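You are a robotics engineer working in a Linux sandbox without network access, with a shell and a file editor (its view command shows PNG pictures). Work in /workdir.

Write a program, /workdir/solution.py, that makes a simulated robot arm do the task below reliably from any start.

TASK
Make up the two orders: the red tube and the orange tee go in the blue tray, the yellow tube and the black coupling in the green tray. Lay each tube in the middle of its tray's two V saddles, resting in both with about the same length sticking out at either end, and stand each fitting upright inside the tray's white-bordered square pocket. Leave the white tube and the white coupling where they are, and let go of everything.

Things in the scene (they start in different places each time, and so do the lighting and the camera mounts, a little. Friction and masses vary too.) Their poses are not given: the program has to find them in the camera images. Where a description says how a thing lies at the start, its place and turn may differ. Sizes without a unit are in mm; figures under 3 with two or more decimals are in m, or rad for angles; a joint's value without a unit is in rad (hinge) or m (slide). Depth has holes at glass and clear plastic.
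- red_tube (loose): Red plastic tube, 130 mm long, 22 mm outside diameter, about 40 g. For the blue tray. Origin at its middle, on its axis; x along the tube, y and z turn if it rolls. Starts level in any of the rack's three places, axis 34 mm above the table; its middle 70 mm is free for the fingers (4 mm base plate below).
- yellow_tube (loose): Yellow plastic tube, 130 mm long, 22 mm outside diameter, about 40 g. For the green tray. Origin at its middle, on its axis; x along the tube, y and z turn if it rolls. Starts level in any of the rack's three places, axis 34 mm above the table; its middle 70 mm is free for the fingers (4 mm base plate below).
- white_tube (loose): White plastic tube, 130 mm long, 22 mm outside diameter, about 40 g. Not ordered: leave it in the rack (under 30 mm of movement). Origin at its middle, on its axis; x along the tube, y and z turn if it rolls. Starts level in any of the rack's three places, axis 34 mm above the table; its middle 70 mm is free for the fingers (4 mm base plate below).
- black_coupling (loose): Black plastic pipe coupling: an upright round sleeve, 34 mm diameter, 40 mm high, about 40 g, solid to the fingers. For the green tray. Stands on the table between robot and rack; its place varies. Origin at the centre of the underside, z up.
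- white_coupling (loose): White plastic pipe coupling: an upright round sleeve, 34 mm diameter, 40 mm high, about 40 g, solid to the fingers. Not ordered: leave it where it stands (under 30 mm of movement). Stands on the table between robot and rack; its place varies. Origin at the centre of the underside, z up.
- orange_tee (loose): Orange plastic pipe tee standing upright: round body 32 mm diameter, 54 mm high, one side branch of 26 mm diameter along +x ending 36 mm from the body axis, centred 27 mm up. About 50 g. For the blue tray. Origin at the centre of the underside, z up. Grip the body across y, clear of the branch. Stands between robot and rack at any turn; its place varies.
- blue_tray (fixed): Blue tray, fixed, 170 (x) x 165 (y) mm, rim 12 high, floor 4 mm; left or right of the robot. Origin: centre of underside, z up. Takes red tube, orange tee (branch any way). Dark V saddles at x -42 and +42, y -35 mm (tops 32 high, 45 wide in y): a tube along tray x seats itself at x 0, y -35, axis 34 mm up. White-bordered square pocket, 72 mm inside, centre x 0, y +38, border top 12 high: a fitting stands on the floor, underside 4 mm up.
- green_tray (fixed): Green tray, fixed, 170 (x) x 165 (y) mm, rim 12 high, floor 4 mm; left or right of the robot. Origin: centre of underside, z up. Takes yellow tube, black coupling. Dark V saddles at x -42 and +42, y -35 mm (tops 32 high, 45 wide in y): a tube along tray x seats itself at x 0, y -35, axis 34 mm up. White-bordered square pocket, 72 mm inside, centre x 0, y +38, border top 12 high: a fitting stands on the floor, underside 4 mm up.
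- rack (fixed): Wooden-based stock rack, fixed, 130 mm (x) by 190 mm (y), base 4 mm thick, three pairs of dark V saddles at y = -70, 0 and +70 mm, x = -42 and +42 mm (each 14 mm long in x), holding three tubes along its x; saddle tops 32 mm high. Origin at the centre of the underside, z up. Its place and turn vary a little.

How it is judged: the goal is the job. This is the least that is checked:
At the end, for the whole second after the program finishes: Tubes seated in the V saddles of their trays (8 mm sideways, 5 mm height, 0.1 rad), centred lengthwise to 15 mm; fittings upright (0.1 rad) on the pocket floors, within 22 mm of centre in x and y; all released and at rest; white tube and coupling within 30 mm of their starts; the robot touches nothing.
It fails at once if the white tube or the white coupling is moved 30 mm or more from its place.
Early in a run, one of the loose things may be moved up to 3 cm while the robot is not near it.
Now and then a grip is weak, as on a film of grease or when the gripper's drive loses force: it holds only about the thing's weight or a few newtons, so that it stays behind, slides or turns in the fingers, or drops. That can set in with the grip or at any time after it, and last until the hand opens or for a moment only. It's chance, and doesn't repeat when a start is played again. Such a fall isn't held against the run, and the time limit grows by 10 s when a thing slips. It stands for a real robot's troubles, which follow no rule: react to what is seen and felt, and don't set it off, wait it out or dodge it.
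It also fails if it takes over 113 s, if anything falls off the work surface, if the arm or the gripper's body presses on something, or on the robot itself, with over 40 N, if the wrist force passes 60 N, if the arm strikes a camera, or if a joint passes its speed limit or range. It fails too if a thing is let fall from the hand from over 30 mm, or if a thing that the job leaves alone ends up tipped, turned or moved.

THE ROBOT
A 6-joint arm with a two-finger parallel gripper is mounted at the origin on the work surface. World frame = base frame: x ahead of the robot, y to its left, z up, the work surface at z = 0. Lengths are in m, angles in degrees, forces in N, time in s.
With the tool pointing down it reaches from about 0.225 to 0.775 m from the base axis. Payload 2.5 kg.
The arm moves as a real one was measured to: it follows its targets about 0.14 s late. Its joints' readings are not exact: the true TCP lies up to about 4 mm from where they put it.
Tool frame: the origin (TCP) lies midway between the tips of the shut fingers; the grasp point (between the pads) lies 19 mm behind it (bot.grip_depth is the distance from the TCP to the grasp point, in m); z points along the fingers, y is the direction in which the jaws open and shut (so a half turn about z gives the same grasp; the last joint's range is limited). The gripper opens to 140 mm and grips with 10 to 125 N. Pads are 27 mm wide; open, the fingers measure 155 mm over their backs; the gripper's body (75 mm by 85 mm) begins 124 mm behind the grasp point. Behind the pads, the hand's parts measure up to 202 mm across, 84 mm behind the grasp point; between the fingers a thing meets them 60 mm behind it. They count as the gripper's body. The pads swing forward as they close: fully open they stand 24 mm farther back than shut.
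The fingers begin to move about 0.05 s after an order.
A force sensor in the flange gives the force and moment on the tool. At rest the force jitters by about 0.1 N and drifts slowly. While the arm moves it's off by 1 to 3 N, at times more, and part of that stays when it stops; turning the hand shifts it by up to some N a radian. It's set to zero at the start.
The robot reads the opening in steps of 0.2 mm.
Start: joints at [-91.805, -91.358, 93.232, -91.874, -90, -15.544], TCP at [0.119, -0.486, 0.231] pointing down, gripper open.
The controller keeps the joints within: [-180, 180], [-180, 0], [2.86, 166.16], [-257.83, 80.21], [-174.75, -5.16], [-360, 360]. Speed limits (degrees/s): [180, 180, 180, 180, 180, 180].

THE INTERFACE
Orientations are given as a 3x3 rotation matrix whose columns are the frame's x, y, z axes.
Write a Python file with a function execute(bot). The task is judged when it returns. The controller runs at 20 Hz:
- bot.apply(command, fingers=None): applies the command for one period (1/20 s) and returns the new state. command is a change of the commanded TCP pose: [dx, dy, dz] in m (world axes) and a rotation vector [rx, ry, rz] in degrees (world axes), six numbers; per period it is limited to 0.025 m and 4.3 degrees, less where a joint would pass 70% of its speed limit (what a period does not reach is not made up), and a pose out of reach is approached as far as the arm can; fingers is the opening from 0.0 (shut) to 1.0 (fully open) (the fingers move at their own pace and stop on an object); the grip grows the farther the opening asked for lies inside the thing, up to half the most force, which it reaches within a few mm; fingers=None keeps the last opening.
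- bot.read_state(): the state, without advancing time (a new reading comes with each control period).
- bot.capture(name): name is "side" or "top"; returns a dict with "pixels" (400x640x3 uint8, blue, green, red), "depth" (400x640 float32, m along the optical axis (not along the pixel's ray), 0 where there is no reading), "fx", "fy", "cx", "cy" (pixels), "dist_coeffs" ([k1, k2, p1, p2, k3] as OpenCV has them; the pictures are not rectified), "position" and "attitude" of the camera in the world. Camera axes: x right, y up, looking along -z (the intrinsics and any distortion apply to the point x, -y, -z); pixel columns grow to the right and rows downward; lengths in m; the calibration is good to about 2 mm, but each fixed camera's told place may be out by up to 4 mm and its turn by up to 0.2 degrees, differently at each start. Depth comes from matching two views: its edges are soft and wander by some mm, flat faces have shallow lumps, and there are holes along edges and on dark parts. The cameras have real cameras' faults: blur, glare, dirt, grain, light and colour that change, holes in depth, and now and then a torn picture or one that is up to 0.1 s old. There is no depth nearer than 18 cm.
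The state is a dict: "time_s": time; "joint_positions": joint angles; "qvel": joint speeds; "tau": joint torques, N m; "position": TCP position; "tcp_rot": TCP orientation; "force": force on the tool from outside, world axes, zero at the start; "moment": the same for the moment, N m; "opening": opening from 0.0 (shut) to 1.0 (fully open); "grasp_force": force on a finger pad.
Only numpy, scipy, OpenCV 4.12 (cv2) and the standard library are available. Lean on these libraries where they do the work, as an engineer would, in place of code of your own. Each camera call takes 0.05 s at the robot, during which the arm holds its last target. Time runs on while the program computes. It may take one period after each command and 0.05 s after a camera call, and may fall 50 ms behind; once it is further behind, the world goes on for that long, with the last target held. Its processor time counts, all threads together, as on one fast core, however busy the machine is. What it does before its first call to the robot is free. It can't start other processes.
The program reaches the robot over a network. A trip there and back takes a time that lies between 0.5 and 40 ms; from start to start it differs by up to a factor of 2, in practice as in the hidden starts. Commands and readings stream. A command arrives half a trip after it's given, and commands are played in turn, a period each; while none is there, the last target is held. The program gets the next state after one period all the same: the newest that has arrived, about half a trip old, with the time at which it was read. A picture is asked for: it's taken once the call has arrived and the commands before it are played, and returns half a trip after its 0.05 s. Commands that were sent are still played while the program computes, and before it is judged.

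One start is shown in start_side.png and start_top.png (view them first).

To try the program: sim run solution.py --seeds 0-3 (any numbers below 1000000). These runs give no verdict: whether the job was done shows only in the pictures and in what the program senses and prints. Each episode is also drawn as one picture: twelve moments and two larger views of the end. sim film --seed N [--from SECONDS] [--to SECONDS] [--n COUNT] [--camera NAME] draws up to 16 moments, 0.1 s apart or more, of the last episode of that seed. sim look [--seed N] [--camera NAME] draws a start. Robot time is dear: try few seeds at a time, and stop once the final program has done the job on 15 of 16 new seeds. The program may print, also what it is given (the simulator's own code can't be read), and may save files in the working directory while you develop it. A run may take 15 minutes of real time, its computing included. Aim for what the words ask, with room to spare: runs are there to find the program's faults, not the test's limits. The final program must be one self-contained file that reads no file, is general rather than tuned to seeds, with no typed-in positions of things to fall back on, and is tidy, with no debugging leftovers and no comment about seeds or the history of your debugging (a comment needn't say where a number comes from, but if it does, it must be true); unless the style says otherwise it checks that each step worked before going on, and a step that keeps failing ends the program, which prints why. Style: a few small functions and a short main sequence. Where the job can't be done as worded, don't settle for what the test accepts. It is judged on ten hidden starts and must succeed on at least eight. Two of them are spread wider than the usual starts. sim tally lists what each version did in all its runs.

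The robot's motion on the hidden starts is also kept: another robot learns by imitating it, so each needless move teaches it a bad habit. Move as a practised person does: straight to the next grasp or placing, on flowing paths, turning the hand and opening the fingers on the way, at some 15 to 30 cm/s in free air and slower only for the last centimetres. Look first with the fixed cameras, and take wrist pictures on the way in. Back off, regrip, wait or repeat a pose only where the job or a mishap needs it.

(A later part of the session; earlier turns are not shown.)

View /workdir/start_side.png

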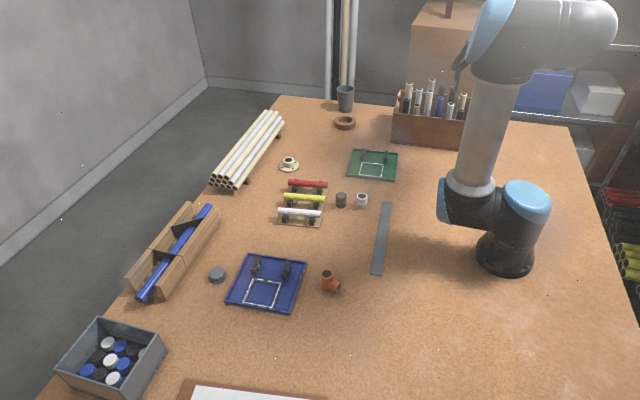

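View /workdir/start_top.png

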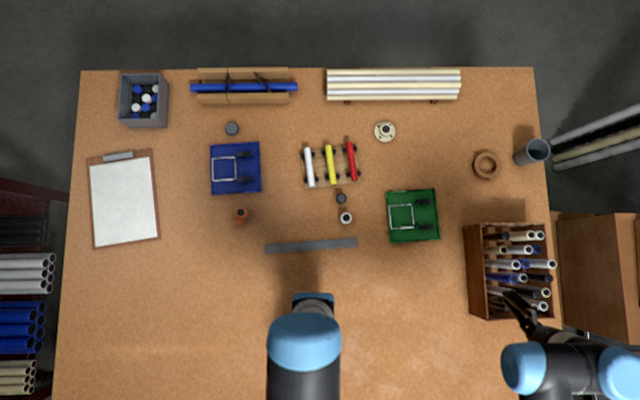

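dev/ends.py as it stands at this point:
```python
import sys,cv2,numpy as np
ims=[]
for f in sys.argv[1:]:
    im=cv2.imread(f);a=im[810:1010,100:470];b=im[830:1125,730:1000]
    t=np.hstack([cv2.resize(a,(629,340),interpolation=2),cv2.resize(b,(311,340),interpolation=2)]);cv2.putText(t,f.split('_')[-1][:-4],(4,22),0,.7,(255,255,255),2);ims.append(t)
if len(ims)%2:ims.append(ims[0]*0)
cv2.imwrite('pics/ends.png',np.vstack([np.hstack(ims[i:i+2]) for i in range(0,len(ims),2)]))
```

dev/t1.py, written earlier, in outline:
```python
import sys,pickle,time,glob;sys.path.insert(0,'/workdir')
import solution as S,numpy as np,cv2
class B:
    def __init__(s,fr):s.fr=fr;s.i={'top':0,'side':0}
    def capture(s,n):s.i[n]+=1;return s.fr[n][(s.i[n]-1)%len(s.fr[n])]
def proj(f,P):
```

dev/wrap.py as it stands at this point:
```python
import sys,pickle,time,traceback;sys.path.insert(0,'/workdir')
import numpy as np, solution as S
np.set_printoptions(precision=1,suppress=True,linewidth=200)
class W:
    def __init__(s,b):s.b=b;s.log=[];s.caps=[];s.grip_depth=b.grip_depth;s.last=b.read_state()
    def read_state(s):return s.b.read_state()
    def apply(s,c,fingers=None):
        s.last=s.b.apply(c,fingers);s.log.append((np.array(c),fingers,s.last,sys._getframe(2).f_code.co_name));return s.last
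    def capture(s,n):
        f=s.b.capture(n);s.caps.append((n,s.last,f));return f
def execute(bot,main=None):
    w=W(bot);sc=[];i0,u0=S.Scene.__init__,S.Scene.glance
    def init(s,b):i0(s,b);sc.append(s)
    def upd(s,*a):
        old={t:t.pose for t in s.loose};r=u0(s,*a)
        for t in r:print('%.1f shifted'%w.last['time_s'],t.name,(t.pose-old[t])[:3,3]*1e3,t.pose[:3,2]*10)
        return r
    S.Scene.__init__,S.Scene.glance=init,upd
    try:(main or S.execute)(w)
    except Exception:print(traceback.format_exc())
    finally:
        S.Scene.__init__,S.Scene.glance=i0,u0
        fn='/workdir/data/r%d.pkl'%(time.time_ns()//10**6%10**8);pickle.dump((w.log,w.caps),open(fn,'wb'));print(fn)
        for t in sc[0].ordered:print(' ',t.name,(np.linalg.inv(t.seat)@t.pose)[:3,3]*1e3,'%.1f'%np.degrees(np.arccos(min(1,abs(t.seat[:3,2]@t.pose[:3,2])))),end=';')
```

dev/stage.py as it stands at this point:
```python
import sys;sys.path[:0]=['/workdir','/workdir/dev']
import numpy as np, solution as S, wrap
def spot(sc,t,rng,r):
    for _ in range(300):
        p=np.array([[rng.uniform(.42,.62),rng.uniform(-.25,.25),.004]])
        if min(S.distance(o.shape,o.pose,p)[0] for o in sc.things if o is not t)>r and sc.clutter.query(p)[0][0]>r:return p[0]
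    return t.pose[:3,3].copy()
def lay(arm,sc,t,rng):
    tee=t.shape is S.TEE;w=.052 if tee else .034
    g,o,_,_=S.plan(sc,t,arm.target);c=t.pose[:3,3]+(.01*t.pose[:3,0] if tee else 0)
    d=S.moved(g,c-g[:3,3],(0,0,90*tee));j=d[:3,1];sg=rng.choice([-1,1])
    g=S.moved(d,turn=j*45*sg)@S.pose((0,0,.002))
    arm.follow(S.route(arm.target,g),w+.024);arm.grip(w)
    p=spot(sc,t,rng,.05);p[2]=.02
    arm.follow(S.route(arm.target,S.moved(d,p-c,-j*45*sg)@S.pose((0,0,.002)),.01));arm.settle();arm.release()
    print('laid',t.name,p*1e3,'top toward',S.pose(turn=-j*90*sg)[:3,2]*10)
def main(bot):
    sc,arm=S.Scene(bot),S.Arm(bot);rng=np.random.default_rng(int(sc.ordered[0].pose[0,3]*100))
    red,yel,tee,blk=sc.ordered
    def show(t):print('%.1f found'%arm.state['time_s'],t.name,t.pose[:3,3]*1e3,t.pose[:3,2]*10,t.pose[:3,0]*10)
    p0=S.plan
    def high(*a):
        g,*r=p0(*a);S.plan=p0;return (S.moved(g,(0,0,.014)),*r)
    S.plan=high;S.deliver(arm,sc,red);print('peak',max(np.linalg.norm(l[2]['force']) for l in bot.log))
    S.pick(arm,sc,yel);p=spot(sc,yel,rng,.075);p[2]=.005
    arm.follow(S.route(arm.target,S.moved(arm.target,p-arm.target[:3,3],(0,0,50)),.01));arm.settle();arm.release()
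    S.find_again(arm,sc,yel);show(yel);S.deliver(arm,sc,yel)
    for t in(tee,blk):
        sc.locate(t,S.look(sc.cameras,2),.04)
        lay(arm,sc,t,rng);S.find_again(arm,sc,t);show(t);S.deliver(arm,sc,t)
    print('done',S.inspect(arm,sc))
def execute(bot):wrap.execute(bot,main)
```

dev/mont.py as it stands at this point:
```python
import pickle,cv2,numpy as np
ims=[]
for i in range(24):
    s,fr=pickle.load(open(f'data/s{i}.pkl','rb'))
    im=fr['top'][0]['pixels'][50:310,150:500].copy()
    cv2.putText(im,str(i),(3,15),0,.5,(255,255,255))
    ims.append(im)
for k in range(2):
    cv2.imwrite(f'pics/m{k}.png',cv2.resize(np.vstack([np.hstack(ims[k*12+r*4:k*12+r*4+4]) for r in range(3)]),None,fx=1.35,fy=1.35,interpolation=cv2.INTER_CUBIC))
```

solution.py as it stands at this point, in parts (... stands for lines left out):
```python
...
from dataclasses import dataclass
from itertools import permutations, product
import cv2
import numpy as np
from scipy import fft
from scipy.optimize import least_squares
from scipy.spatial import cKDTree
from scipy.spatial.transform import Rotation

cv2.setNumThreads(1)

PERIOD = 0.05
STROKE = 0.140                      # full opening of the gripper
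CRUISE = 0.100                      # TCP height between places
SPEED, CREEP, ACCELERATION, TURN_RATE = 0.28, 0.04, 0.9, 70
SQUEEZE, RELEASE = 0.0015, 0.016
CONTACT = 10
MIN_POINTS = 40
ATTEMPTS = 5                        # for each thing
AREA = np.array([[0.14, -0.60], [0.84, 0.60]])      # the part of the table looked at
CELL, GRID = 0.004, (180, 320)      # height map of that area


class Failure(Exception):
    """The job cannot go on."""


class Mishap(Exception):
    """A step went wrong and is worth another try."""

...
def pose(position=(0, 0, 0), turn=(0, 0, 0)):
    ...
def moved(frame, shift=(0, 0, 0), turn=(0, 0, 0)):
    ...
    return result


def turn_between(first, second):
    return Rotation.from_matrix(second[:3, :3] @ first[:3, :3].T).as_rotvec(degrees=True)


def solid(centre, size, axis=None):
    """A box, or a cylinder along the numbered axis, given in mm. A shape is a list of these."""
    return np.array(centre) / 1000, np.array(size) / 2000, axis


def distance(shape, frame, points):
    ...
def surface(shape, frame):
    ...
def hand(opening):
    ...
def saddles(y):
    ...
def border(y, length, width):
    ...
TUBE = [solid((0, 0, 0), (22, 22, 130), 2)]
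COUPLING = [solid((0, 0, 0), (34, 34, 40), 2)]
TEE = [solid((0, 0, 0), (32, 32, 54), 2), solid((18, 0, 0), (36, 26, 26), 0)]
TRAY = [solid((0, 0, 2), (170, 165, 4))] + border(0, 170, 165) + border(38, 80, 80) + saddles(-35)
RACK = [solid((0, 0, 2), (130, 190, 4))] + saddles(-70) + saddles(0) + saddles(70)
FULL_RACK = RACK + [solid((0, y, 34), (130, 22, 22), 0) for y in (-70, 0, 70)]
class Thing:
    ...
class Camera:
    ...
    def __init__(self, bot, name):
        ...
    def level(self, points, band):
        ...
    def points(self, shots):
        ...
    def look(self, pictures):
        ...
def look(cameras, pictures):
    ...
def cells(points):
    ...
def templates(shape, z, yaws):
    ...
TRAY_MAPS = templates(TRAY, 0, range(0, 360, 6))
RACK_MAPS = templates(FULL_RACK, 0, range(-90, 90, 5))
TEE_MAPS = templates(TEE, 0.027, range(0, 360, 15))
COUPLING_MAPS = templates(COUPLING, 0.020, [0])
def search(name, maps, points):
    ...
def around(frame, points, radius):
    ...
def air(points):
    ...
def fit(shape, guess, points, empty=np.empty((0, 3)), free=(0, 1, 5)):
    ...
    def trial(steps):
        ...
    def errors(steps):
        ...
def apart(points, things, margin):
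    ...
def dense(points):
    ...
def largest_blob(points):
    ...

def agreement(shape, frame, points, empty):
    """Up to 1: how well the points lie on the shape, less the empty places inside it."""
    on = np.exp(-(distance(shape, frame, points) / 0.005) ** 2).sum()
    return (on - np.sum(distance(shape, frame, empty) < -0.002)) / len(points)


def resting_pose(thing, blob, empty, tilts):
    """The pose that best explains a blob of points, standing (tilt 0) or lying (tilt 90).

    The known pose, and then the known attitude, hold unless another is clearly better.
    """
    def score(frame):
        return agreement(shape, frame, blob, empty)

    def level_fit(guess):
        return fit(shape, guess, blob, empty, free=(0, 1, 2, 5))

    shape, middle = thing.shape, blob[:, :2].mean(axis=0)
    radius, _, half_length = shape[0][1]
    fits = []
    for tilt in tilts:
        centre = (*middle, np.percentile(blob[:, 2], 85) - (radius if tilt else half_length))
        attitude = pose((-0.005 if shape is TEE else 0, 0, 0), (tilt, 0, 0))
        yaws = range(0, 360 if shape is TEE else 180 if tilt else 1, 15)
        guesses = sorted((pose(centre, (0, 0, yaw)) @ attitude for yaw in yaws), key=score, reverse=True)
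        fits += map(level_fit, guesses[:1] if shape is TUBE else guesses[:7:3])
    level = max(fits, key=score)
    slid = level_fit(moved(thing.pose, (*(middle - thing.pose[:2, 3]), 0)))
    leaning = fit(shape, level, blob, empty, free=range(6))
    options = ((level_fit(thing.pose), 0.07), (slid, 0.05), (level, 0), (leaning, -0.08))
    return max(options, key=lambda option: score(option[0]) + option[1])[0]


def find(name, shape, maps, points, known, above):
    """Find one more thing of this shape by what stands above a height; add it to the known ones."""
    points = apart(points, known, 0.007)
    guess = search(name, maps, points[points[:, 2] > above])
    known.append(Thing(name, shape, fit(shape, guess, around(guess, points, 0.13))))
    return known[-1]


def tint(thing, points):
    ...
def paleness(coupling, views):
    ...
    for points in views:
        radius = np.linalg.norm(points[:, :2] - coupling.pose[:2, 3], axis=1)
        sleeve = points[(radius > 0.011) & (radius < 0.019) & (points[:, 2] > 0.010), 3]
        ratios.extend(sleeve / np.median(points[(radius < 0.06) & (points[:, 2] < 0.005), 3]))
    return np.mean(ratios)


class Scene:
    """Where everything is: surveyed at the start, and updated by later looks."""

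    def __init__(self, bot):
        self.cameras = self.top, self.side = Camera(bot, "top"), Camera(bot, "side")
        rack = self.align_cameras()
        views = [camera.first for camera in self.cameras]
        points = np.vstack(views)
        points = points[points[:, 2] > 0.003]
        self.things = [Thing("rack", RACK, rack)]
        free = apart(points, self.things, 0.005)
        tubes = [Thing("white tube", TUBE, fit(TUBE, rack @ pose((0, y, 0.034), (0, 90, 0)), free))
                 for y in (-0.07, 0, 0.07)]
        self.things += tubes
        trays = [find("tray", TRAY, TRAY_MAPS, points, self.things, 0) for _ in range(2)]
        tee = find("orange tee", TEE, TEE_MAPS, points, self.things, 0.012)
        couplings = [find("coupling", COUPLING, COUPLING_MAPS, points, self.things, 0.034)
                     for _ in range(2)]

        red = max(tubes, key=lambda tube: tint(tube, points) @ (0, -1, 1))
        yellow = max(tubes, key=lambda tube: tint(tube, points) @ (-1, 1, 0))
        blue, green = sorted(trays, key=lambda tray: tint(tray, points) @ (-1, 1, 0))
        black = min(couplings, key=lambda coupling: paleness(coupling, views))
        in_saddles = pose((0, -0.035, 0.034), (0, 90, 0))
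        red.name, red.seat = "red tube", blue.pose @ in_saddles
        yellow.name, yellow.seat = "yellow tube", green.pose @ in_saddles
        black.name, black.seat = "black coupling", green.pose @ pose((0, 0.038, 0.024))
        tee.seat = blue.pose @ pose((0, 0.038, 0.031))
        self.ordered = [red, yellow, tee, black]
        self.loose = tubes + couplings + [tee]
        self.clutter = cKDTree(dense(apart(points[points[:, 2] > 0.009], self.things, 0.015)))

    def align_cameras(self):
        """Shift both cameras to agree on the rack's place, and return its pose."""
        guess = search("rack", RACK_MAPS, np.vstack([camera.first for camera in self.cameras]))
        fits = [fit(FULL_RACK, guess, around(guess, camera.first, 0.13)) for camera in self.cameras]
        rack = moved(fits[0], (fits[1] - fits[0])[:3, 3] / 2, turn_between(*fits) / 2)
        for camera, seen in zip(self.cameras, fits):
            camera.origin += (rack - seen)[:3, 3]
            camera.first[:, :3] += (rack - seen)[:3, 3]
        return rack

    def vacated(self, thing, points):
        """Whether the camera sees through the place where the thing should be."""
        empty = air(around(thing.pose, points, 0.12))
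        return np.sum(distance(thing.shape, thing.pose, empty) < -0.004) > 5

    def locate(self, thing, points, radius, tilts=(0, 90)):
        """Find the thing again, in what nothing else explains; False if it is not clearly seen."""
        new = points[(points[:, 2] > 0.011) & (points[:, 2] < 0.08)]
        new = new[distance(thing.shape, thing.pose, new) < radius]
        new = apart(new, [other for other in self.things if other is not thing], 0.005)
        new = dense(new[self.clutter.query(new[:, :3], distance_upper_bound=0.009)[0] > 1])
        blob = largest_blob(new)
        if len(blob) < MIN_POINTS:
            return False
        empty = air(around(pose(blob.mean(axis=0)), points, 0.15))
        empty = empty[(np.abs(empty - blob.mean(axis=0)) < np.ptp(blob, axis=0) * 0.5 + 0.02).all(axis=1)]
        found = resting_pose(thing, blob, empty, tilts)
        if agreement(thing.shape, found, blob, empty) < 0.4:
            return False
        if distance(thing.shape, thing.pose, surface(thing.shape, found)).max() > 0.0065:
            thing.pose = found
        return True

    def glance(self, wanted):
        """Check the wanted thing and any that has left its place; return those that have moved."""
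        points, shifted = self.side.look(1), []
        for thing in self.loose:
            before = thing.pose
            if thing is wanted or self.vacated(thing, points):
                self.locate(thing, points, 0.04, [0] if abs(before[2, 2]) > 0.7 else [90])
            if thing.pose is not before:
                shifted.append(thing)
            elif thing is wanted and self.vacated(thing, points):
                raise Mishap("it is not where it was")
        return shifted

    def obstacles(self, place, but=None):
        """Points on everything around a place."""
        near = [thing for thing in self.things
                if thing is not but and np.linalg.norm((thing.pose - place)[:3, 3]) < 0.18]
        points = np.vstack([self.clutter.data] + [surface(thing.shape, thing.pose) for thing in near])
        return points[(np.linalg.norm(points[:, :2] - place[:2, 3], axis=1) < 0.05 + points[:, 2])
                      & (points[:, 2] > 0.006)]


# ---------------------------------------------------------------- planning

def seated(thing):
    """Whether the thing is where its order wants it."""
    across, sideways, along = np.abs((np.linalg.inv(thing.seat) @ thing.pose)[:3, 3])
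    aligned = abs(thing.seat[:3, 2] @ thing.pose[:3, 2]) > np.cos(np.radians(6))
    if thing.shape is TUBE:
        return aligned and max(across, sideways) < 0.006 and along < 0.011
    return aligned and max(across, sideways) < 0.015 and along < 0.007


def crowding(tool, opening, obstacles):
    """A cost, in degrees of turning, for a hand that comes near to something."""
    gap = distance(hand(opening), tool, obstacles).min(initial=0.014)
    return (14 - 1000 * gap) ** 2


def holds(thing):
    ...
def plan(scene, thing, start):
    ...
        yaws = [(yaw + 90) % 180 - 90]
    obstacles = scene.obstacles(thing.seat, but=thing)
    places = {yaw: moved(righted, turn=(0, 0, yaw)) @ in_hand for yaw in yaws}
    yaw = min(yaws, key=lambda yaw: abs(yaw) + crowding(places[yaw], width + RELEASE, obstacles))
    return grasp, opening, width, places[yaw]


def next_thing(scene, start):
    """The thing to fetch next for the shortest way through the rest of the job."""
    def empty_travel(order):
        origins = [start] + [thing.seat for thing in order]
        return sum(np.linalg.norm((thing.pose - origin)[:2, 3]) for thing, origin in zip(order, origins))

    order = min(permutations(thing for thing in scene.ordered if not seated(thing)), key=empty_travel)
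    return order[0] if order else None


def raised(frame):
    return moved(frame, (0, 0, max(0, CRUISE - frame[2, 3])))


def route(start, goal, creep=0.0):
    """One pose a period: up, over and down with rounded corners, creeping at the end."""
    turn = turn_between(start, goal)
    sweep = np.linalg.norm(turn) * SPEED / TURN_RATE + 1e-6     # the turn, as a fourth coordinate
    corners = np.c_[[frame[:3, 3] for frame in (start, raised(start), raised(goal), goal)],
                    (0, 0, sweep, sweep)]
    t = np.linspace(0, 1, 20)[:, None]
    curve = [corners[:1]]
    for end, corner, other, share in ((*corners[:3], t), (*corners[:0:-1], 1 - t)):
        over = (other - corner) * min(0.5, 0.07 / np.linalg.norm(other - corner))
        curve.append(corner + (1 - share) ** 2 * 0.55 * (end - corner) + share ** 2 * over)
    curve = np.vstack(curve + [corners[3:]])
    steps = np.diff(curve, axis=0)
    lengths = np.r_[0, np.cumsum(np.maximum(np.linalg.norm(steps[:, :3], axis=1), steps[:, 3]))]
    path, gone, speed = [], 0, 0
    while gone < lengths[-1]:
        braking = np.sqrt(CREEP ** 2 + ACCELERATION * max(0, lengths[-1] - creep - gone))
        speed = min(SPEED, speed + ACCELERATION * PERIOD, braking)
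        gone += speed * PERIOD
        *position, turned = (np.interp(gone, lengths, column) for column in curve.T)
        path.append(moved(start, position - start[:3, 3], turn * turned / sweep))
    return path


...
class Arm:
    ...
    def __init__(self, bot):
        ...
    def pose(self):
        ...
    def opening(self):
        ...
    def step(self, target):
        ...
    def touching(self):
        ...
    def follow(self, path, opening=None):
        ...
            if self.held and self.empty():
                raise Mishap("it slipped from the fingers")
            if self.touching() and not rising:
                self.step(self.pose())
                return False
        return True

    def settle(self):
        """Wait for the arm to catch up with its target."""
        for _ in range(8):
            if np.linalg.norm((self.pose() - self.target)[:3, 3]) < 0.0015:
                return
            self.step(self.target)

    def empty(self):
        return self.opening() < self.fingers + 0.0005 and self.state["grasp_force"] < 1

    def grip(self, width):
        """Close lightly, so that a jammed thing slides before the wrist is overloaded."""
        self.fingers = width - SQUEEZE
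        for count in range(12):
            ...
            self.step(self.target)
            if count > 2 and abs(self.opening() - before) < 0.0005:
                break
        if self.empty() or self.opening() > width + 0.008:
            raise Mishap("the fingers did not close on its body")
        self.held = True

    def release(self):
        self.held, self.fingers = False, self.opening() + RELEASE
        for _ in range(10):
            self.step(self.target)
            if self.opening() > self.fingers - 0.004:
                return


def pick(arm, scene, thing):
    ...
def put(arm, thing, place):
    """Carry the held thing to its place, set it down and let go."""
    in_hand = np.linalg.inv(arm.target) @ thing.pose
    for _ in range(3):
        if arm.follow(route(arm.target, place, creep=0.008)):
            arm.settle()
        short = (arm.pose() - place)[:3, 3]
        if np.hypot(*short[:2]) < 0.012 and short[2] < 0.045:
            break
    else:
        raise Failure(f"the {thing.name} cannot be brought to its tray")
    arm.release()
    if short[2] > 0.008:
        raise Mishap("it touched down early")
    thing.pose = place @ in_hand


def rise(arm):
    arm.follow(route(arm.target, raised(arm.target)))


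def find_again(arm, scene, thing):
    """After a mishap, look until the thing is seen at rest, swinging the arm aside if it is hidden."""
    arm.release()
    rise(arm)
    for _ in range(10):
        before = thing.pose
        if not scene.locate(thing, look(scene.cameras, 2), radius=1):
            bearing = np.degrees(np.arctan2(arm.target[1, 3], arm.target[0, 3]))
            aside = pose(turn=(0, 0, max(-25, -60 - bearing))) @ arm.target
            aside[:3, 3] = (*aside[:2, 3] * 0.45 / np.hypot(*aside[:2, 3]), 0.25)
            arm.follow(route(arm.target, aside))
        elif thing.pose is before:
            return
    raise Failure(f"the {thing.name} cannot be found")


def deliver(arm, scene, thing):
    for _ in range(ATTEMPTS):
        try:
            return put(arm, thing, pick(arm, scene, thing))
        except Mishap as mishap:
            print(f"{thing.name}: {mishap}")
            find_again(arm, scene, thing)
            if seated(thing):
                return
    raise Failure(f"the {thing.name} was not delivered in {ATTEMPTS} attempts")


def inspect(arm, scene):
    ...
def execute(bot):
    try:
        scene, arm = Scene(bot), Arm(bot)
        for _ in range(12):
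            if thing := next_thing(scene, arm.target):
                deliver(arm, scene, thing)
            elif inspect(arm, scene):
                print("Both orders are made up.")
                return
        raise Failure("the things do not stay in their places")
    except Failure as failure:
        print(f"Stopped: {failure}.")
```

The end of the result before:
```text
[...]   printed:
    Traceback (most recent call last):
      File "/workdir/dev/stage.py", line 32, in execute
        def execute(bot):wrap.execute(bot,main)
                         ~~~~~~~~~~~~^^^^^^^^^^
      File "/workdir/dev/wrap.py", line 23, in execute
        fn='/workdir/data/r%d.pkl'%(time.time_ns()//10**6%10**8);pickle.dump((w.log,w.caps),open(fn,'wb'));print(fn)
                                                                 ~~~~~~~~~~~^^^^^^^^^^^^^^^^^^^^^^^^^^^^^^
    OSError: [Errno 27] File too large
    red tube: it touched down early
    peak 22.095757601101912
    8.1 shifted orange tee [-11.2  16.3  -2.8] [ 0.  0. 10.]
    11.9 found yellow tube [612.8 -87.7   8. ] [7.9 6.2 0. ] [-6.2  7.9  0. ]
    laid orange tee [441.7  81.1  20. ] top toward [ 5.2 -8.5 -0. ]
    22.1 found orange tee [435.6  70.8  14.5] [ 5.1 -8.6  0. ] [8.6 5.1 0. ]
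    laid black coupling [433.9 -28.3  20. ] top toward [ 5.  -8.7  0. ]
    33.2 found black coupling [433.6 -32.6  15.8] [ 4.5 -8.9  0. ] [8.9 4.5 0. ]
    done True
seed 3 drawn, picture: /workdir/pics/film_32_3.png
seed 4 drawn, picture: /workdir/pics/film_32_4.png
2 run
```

```bash
cd /workdir; sed -i 's/pickle.dump((w.log,w.caps)/pickle.dump((w.log,w.caps[:6]+w.caps[6:][-18:])/' dev/wrap.py; python3 dev/ends.py pics/film_32_*; sim film --seed 3 --from 25 --to 42 --n 12 --camera side
```

View /workdir/pics/ends.png

View /workdir/pics/film_32_4.png

```text
picture: /workdir/pics/part_0_3.png
```

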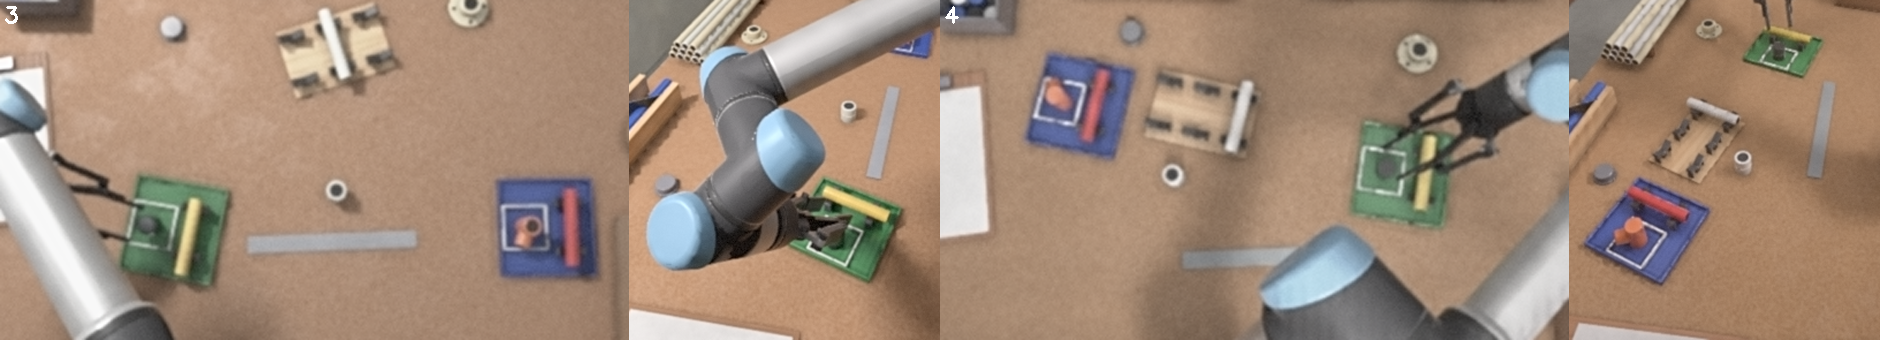

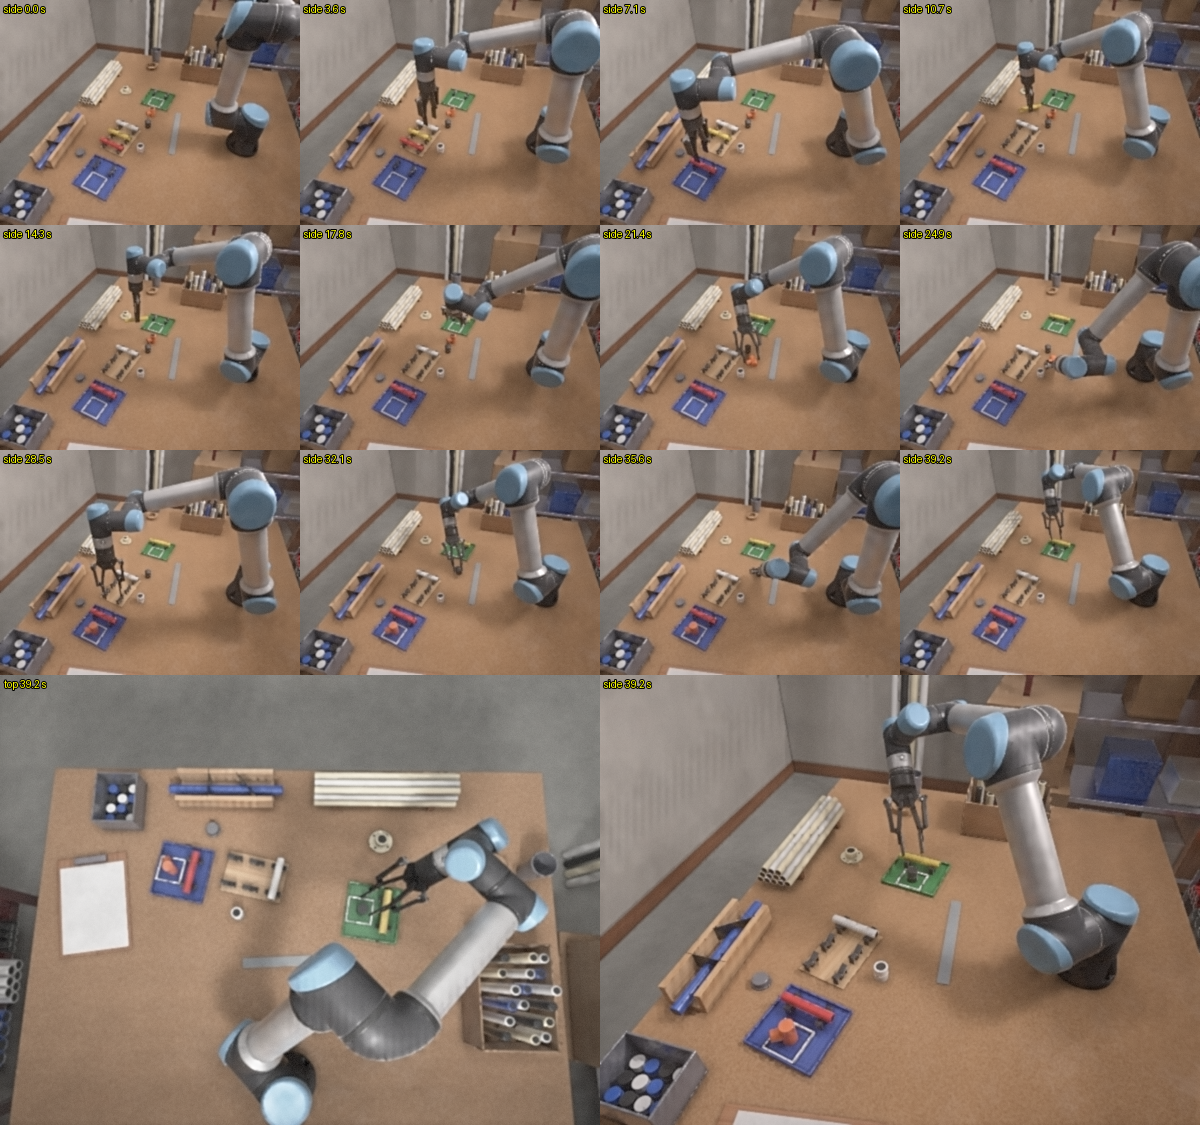

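```bash
cd /workdir; python3 - <<'E'
s=open('solution.py').read()
def sub(start,end,new):
    global s
    i=s.index(start);j=s.index(end,i) if end else len(s);s=s[:i]+new+s[j:]
def rep(a,b):
    global s
    assert a in s,a
    s=s.replace(a,b)
sub('PERIOD = ','class Failure','''PERIOD = 0.05
SPEED, CREEP, ACCELERATION, TURN_RATE = 0.28, 0.04, 0.9, 70
CRUISE = 0.100                      # TCP height between places
STROKE = 0.140                      # full opening of the gripper
GRIP_DEPTH = 0.019                  # from the TCP back to the middle of the pads
SQUEEZE, RELEASE = 0.0015, 0.016    # opening asked for inside and outside a thing's width
CONTACT = 10                        # N at the wrist that count as touching something
ATTEMPTS = 5
AREA = np.array([[0.14, -0.60], [0.855, 0.60]])     # the part of the table looked at
CELL, GRID = 0.004, (180, 320)      # height map of that area


''')
rep('MIN_POINTS','40')
rep('''def find(name''','''def open_end(frame, points):
    """Positive if the tee's dark bore is at the frame's +z end, negative at -z, 0 if no end shows."""
    points = points[(distance(TEE, frame, points) < 0.008) & (points[:, 2] > 0.006)]
    orange = 1 - points[:, 3] / (points[:, 5] + 1)
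    rays = points[:, 6:] / np.linalg.norm(points[:, 6:], axis=1, keepdims=True)
    evidence = 0
    for sign in (-1, 1):
        outward = sign * frame[:3, 2]
        miss = np.linalg.norm(np.cross(points[:, :3] - frame[:3, 3] - 0.027 * outward, rays), axis=1)
        on_end = (miss < 0.006) & (rays @ outward < -0.3)
        evidence += sign * np.sum(0.75 * np.median(orange) - orange[on_end])
    return evidence


def find(name''')
sub('class Scene','    def align_cameras','''class Scene:
    """Where everything is: surveyed at the start, and updated by later looks."""

    def __init__(self, bot):
        self.cameras = self.top, self.side = Camera(bot, "top"), Camera(bot, "side")
        rack = Thing("rack", RACK, self.align_cameras())
        points = np.vstack([camera.first for camera in self.cameras])
        points = apart(points[points[:, 2] > 0.003], [rack], 0.005)
        slots = [rack.pose @ pose((0, y, 0.034), (0, 90, 0)) for y in (-0.07, 0, 0.07)]
        tubes = [Thing("tube", TUBE, fit(TUBE, slot, points)) for slot in slots]
        self.things = known = [rack] + tubes
        trays = [find("tray", TRAY, TRAY_MAPS, points, known, 0) for _ in range(2)]
        tee = find("orange tee", TEE, TEE_MAPS, points, known, 0.012)
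        couplings = [find("coupling", COUPLING, COUPLING_MAPS, points, known, 0.034) for _ in range(2)]
        self.loose = tubes + couplings + [tee]
        self.ordered = orders(tubes, trays, tee, couplings, [camera.first for camera in self.cameras])
        self.clutter = cKDTree(dense(apart(points[points[:, 2] > 0.009], known, 0.015)))

''')
rep('class Scene','''def orders(tubes, trays, tee, couplings, views):
    """Pick out the ordered things by colour and give each its seat."""
    points = np.vstack(views)
    points = points[points[:, 2] > 0.003]
    red = max(tubes, key=lambda tube: tint(tube, points) @ (0, -1, 1))
    yellow = max(tubes, key=lambda tube: tint(tube, points) @ (-1, 1, 0))
    blue, green = sorted(trays, key=lambda tray: tint(tray, points) @ (-1, 1, 0))
    black, white = sorted(couplings, key=lambda coupling: paleness(coupling, views))
    if red is yellow or paleness(white, views) < 1.2 * paleness(black, views):
        raise Failure("the colours cannot be told apart")
    in_saddles = pose((0, -0.035, 0.034), (0, 90, 0))
    red.name, red.seat = "red tube", blue.pose @ in_saddles
    yellow.name, yellow.seat = "yellow tube", green.pose @ in_saddles
    black.name, black.seat = "black coupling", green.pose @ pose((0, 0.038, 0.024))
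    tee.seat = blue.pose @ pose((0, 0.038, 0.031))
    return [red, yellow, tee, black]


class Scene''')
sub('    def glance(','    def obstacles(','''    def track(self, points, things, closely=None):
        """Follow those of the things that have slid from their places; one is checked closely."""
        for thing in things:
            if thing is closely or vacated(thing, points):
                self.locate(thing, points, 0.04, [0] if abs(thing.pose[2, 2]) > 0.7 else [90])

''')
sub('    def vacated(','    def locate(','')
rep('def resting_pose(','''def vacated(thing, points):
    """Whether the cameras see through the place where the thing should be."""
    empty = air(around(thing.pose, points, 0.12))
    return np.sum(distance(thing.shape, thing.pose, empty) < -0.004) > 5


def resting_pose(''')
rep('''# ---------------------------------------------------------------- planning
''','''def survey(bot):
    for _ in range(ATTEMPTS - 1):
        try:
            return Scene(bot)
        except Failure as failure:
            print(f"Looking again: {failure}.")
    return Scene(bot)


# ---------------------------------------------------------------- planning
''')
sub('def crowding(','def next_thing(','''def effort(start, tool, opening, obstacles):
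    """The cost, in degrees of turning, of a tool pose: crowding and a far-flung wrist add to it."""
    gap = distance(hand(opening), tool, obstacles).min(initial=0.014)
    wrist = (tool @ (0, 0, -0.33, 1))[:2]
    if not 0.22 < np.linalg.norm(wrist) < 0.80:
        return np.inf
    return (np.linalg.norm(turn_between(start, tool)) + (14 - 1000 * gap) ** 2
            + 1000 * np.linalg.norm(wrist - (0.5, 0)))


def holds(thing):
    """Ways to hold a thing, as (tool pose, width, turn that rights the thing).

    The jaws close level and across the body. For a thing that has toppled, the hand
    leans one way by part of the turn at the grasp, and the other way at the placing.
    """
    branch, _, axis, middle = thing.pose[:3].T
    if abs(axis[2]) > 0.99:
        heading, step, tops = branch, 90 if thing.shape is TEE else 10, [axis * np.sign(axis[2])]
    elif abs(axis[2]) > 0.5:
        heading, step, tops = axis, 180, [axis * np.sign(axis[2])]
    else:
        heading, step, tops = axis, 180, [axis, -axis] if thing.shape is COUPLING else [axis]
    for yaw, top in product(bearing(heading) + np.arange(0, 360, step), tops):
        down = pose(middle, (0, 0, yaw)) @ pose(turn=(180, 0, 0))
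        ahead, jaws, width = down[:3, 0], down[:3, 1], 2 * thing.shape[0][1][0]
        if thing.shape is TEE and abs(jaws @ branch) > 0.7:
            down, width = moved(down, 0.010 * branch), 0.052
        lean = bearing((top[2], top @ ahead))
        if thing.shape is TUBE:
            lean = lean % 180 - 90
        tool = moved(down, turn=-0.42 * lean * jaws) @ pose((0, 0, GRIP_DEPTH))
        tip = tool[2, 3] - 0.0135 * abs(tool[2, 0])
        too_low = max(0, np.clip(middle[2] - 0.008, 0.005, 0.011) - tip)
        yield tool @ pose((0, 0, too_low / tool[2, 2])), width, lean * jaws


def placing(scene, thing, grasp, width, righting):
    """The easiest tool pose that puts the thing, so held, just above its seat."""
    righted = moved(thing.pose, (thing.seat - thing.pose)[:3, 3] + (0, 0, 0.001), righting)
    yaws = range(-180, 180, 10)
    if thing.shape is TUBE:
        yaws = bearing(thing.seat[:, 2]) - bearing(righted[:, 2]) + np.array([0, 180])
    obstacles = scene.obstacles(thing.seat, but=thing)
    places = [moved(righted, turn=(0, 0, yaw)) @ np.linalg.inv(thing.pose) @ grasp for yaw in yaws]
    return min(places, key=lambda place: effort(grasp, place, width + RELEASE, obstacles))


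def plan(scene, thing, start):
    """The easiest grasp, its opening and width, and the placing that goes with it."""
    options, obstacles = [], scene.obstacles(thing.pose)
    for (tool, width, righting), play in product(holds(thing), (0.032, 0.022, 0.016, 0.012)):
        over_branch = 160 * (width > 0.04)          # only for a tee that is hemmed in or lying
        cost = effort(start, tool, width + play, obstacles) + over_branch
        options.append((cost, tool, width + play, width, righting))
    cost, grasp, opening, width, righting = min(options, key=lambda option: option[0])
    if cost == np.inf:
        raise Failure(f"the {thing.name} is out of reach")
    return grasp, opening, width, placing(scene, thing, grasp, width, righting)


''')
rep("+ (14 - 1000 * gap) ** 2","+ 2 * (14 - 1000 * gap) ** 2")
rep('def solid(','''def bearing(vector):
    return np.degrees(np.arctan2(vector[1], vector[0]))


def solid(''')
sub('def raised(','    t = np.linspace','''def raised(frame, height=CRUISE):
    return moved(frame, (0, 0, max(0, height - frame[2, 3])))


def route(start, goal, creep=0.0, height=CRUISE):
    """One pose a period: up, over and down with rounded corners, creeping at the end."""
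    turn = turn_between(start, goal)
    # The turn is a fourth coordinate. Tilting is slower, as it asks more of the joints.
    sweep = np.linalg.norm(turn * (1.5, 1.5, 1)) * SPEED / TURN_RATE + 1e-6
    frames = start, raised(start, height), raised(goal, height), goal
    corners = np.c_[[frame[:3, 3] for frame in frames], (0, 0, sweep, sweep)]
''')
sub('    def settle(','    def empty(','''    def settle(self):
        """Wait for the arm to catch up with its target, or take the pose that it has reached."""
        for _ in range(12):
            if np.linalg.norm((self.pose() - self.target)[:3, 3]) < 0.0015 or self.touching():
                return
            self.step(self.target)
        self.target = self.pose()

''')
sub('    def grip(','    def release(','''    def close(self, width):
        """Close lightly, so that a jammed thing slides before the wrist is overloaded."""
        self.fingers = width - SQUEEZE
        for count in range(12):
            before = self.opening()
            self.step(self.target)
            if count > 2 and abs(self.opening() - before) < 0.0005 and before < width + 0.008:
                return not self.empty()
        return False

    def grip(self, width):
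        """Take hold, opening and closing again if the grip feels weak."""
        for _ in range(3):
            if not self.close(width):
                raise Mishap("the fingers did not close on its body")
            if self.state["grasp_force"] > 5:
                self.held = True
                return
            self.release()
        raise Mishap("the grip stays weak")

''')
sub('def pick(','def put(','''def glance(scene, thing):
    """Update the scene from the side camera; True if the thing or a neighbour has moved."""
    points, before = scene.side.look(1), [other.pose for other in scene.loose]
    scene.track(points, scene.loose, closely=thing)
    if vacated(thing, points):
        raise Mishap("it is not where it was")
    return any(distance(other.shape, other.pose, thing.pose[None, :3, 3])[0] < 0.06
               for other, old in zip(scene.loose, before) if other.pose is not old)


def pick(arm, scene, thing):
    """Grasp a thing, with a glance as the descent begins. Returns the tool pose for placing it."""
    grasp, opening, width, place = plan(scene, thing, arm.target)
    path = route(arm.target, grasp)
    descent = max(i for i, frame in enumerate(path) if frame[2, 3] > CRUISE - 0.015) + 1
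    if not arm.follow(path[:descent], opening):
        raise Mishap("the hand met something on the way")
    path = path[descent:]
    if glance(scene, thing):
        grasp, opening, width, place = plan(scene, thing, arm.target)
        path = route(arm.target, grasp, height=arm.target[2, 3])
    if not arm.follow(path, opening) and arm.target[2, 3] > grasp[2, 3] + 0.006:
        raise Mishap("the fingers landed on something")
    arm.grip(width)
    return place


''')
sub('def rise(','def deliver(','''def rise(arm):
    arm.follow(route(arm.target, raised(arm.target)))
    arm.settle()


def swing_aside(arm):
    """Swing the arm up and away from the side camera, uncovering what lay beneath it."""
    angle = max(bearing(arm.target[:, 3]) - 30, -60)
    place = (pose(turn=(0, 0, angle)) @ (0.45, 0, 0.25, 1))[:3]
    aside = pose(place, (0, 0, bearing(arm.target[:, 0]))) @ pose(turn=(180, 0, 0))
    arm.follow(route(arm.target, aside))


def find_again(arm, scene, thing):
    """Look over the whole table until the thing is seen at rest."""
    for _ in range(25):
        points, before = look(scene.cameras, 2), thing.pose
        scene.track(points, [other for other in scene.loose if other is not thing])
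        if not scene.locate(thing, points, radius=2):
            swing_aside(arm)
        elif thing.pose is before:
            return
    raise Failure(f"the {thing.name} cannot be found at rest")


''')
rep('''            print(f"{thing.name}: {mishap}")
''','''            print(f"The {thing.name}: {mishap}.")
            arm.release()
            rise(arm)
''')
rep('''    arm.release()
    if short[2] > 0.008:
        raise Mishap("it touched down early")
''','''    if short[2] > 0.008:
        raise Mishap("it touched down early")
    arm.release()
''')
rep('''        if distance(thing.shape, thing.pose, surface(''','''        if thing.shape is TEE and abs(found[2, 2]) < 0.5 and open_end(found, points) < 0:
            found = found @ pose(turn=(180, 0, 0))
        if distance(thing.shape, thing.pose, surface(''')
rep('''            find_again(arm, scene, thing)
    return all(map(seated, scene.ordered))
''','''            find_again(arm, scene, thing)
    complete = all(map(seated, scene.ordered))
    if complete and any(open_end(thing.pose, points) * thing.pose[2, 2] < 0
                        for thing in scene.ordered if thing.shape is TEE):
        raise Failure("the orange tee stands in its pocket with its closed end up")
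    return complete
''')
rep("scene, arm = Scene(bot), Arm(bot)","scene, arm = survey(bot), Arm(bot)")
open('solution.py','w').write(s)
w=open('dev/wrap.py').read().replace('S.Scene.glance','S.Scene.track').replace('def upd(s,*a):','def upd(s,*a,**k):').replace('r=u0(s,*a)','u0(s,*a,**k);r=[t for t in old if t.pose is not old[t]]')
w=w.replace("        for t in sc[0].ordered:print(","""        P=np.vstack([c.points([f for n,_,f in w.caps[-4:] if n==c.name]) for c in sc[0].cameras])
        for t in sc[0].ordered:
            t.pose=S.fit(t.shape,t.pose,S.apart(S.around(t.pose,P,.1),[o for o in sc[0].things if o is not t],.005),S.air(S.around(t.pose,P,.13)),(0,1,2,5))
        g=[l[2]['time_s'] for l in w.log if l[3]=='follow' and l[1]*140<33 and l[2]['grasp_force']<8]
        if g:print('weak',np.array(g))
        for t in sc[0].ordered:print(""")
open('dev/wrap.py','w').write(w)
w=open('dev/stage.py').read().replace('S.find_again(','S.rise(arm);S.find_again(')
i=w.index('    p0=S.plan');j=w.index('    for t in(tee,blk)')
w=w[:i]+'    S.deliver(arm,sc,red);S.deliver(arm,sc,yel)\n'+w[j:]
open('dev/stage.py','w').write(w)
E
cat > dev/t4.py <<'E'
from t1 import *
E=[]
for i in range(24):
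    s,fr=pickle.load(open(f'data/s{i}.pkl','rb'));sc=S.Scene(B(fr));st=S.pose(s['position']);st[:3,:3]=s['tcp_rot'];tee=sc.ordered[2]
    ev=[S.open_end(tee.pose,c.look(2)) for c in sc.cameras];C=sc.clutter.data;C=C[C[:,2]<.215];o=[];cl=1
    while t:=S.next_thing(sc,st):
        g,op,w,pl=S.plan(sc,t,st)
        for f in S.route(st,g)[::2]:cl=min(cl,S.distance(S.hand(op if f[2,3]>.06 else .04),f,C).min())
        for f in S.route(g,pl)[::2]:cl=min(cl,S.distance(S.hand(w),f,C).min())
        o.append('%s w%d op%d turn%d/%d'%(t.name[0],w*1e3,op*1e3,np.linalg.norm(S.turn_between(st,g)),np.linalg.norm(S.turn_between(g,pl))));t.pose=pl@np.linalg.inv(g)@t.pose;st=pl
    print(i,np.array(ev),'clutter %d'%(cl*1e3),o)
E
OMP_NUM_THREADS=1 python3 dev/t4.py; sim run dev/stage.py --seeds 4-5
```

```text
0 [8.5 0.7] clutter 60 ['r w22 op54 turn79/14', 'b w34 op66 turn1/0', 'o w32 op64 turn89/0', 'y w22 op54 turn78/3']
1 [9.8 1.2] clutter 77 ['o w32 op64 turn15/0', 'y w22 op54 turn77/12', 'b w34 op66 turn1/0', 'r w22 op54 turn10/0']
2 [8.3 2.7] clutter 28 ['b w34 op66 turn3/0', 'y w22 op54 turn80/27', 'o w32 op64 turn1/0', 'r w22 op54 turn25/17']
3 [18.   1.2] clutter 77 ['o w32 op64 turn17/0', 'r w22 op54 turn46/1', 'b w34 op66 turn0/0', 'y w22 op54 turn0/1']
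4 [6.9 1. ] clutter 77 ['b w34 op66 turn3/0', 'o w32 op64 turn56/0', 'r w22 op54 turn55/1', 'y w22 op54 turn1/4']
5 [13.8  0.7] clutter 63 ['o w32 op64 turn73/0', 'y w22 op54 turn13/5', 'r w22 op54 turn4/10', 'b w34 op66 turn4/0']
6 [8.2 3. ] clutter 65 ['b w34 op66 turn3/0', 'o w32 op64 turn22/0', 'r w22 op54 turn53/11', 'y w22 op54 turn10/14']
7 [7.1 2.9] clutter 46 ['o w32 op64 turn43/0', 'r w22 op54 turn73/7', 'y w22 op54 turn10/25', 'b w34 op66 turn1/0']
8 [4.9 4. ] clutter 64 ['b w34 op66 turn3/0', 'y w22 op54 turn60/14', 'r w22 op54 turn15/16', 'o w32 op64 turn42/0']
9 [7.2 1.7] clutter 61 ['o w32 op64 turn9/0', 'b w34 op66 turn4/0', 'y w22 op54 turn83/4', 'r w22 op54 turn5/15']
10 [4.  3.5] clutter 39 ['b w34 op66 turn3/0', 'r w22 op54 turn70/1', 'o w32 op64 turn27/0', 'y w22 op54 turn29/0']
11 [10.   0.9] clutter 75 ['o w32 op64 turn69/0', 'b w34 op66 turn3/0', 'r w22 op54 turn43/5', 'y w22 op54 turn4/21']
12 [9.1 5.5] clutter 80 ['o w32 op64 turn43/0', 'r w22 op54 turn60/7', 'y w22 op54 turn8/9', 'b w34 op66 turn0/0']
13 [8.1 1.9] clutter 81 ['o w32 op64 turn79/0', 'r w22 op54 turn42/12', 'b w34 op66 turn4/0', 'y w22 op54 turn10/8']
14 [9.1 5.3] clutter 71 ['r w22 op54 turn55/9', 'o w32 op54 turn80/0', 'b w34 op56 turn8/0', 'y w22 op54 turn79/15']
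15 [10.4  2. ] clutter 75 ['b w34 op66 turn3/0', 'r w22 op54 turn89/12', 'o w32 op64 turn74/0', 'y w22 op54 turn62/6']
16 [8.2 2.3] clutter 49 ['o w32 op64 turn57/0', 'r w22 op54 turn4/32', 'y w22 op54 turn32/29', 'b w34 op66 turn3/0']
17 [5.1 2.5] clutter 78 ['y w22 op54 turn85/8', 'r w22 op54 turn9/22', 'o w32 op64 turn66/0', 'b w34 op66 turn19/0']
18 [7.3 1.8] clutter 70 ['o w32 op64 turn62/0', 'r w22 op54 turn30/27', 'y w22 op54 turn26/14', 'b w34 op66 turn2/0']
19 [21.8  4.5] clutter 48 ['y w22 op54 turn63/24', 'b w34 op66 turn2/0', 'o w32 op64 turn38/0', 'r w22 op54 turn62/14']
20 [6.5 1.2] clutter 74 ['b w34 op66 turn3/0', 'r w22 op54 turn67/2', 'o w32 op64 turn18/0', 'y w22 op54 turn19/1']
21 [7.9 4.1] clutter 71 ['o w32 op64 turn20/0', 'b w34 op66 turn4/0', 'y w22 op54 turn68/7', 'r w22 op54 turn7/20']
22 [9.5 8.4] clutter 77 ['b w34 op66 turn3/0', 'y w22 op54 turn82/8', 'o w32 op64 turn86/0', 'r w22 op54 turn77/12']
23 [6.4 3.3] clutter 76 ['o w32 op64 turn14/0', 'r w22 op54 turn66/13', 'y w22 op54 turn13/10', 'b w34 op66 turn3/0']
seed 4: ran (39.73 s, 0.72 s of it while the program computed)
  peaks (forces smoothed over 0.04 s; joint_speed as a share of its limit): {'wrist_N': 17.31, 'joint_speed': 0.56}
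  printed:
    7.3 shifted orange tee [-11.5  15.9  -0. ] [ 0.  0. 10.]
    laid orange tee [561.8 -33.1  20. ] top toward [ 6. -8.  0.]
    18.4 found orange tee [553.7 -39.7  15. ] [ 5.7 -8.2  0. ] [8.2 5.7 0. ]
    laid black coupling [424.5 218.2  20. ] top toward [3.4 9.4 0. ]
    30.8 found black coupling [423.6 215.5  15.8] [3.1 9.5 0. ] [-9.5  3.1  0. ]
    done True
    /workdir/data/r16077136.pkl
      red tube [ 1.9  0.7 -0.3] 0.1;  yellow tube [ 0.7 -1.2 -2. ] 0.5;  orange tee [-0.1 -3.9 -1.4] 0.0;  black coupling [-3.9 -0.9 -0.3] 0.0;
seed 5: ran (16.73 s, 0.33 s of it while the program computed)
  peaks (forces smoothed over 0.04 s; joint_speed as a share of its limit): {'wrist_N': 18.82, 'joint_speed': 0.45}
  printed:
    3.6 shifted orange tee [ 21.6 -12.7  -1.9] [ 0.  0. 10.]
    Traceback (most recent call last):
      File "/workdir/dev/wrap.py", line 19, in execute
        try:(main or S.execute)(w)
            ~~~~~~~~~~~~~~~~~~~^^^
      File "/workdir/dev/stage.py", line 24, in main
        lay(arm,sc,t,rng);S.rise(arm);S.find_again(arm,sc,t);show(t);S.deliver(arm,sc,t)
        ~~~^^^^^^^^^^^^^^
      File "/workdir/dev/stage.py", line 15, in lay
        arm.follow(S.route(arm.target,S.moved(d,p-c,-j*45*sg)@S.pose((0,0,.002)),.01));arm.settle();arm.release()
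        ~~~~~~~~~~^^^^^^^^^^^^^^^^^^^^^^^^^^^^^^^^^^^^^^^^^^^^^^^^^^^^^^^^^^^^^^^^^^^^
      File "/workdir/solution.py", line 576, in follow
        raise Mishap("it slipped from the fingers")
    solution.Mishap: it slipped from the fingers
    
    /workdir/data/r16059222.pkl
      red tube [ 1.4 -1.  -0.3] 0.6;  yellow tube [1.5 0.4 1.2] 0.4;  orange tee [-43.9 124.4  -4. ] 0.0;  black coupling [   8.2 -440.2   -4.2] 0.0;
seed 4 drawn, picture: /workdir/pics/film_34_4.png
seed 5 drawn, picture: /workdir/pics/film_34_5.png
2 run
```

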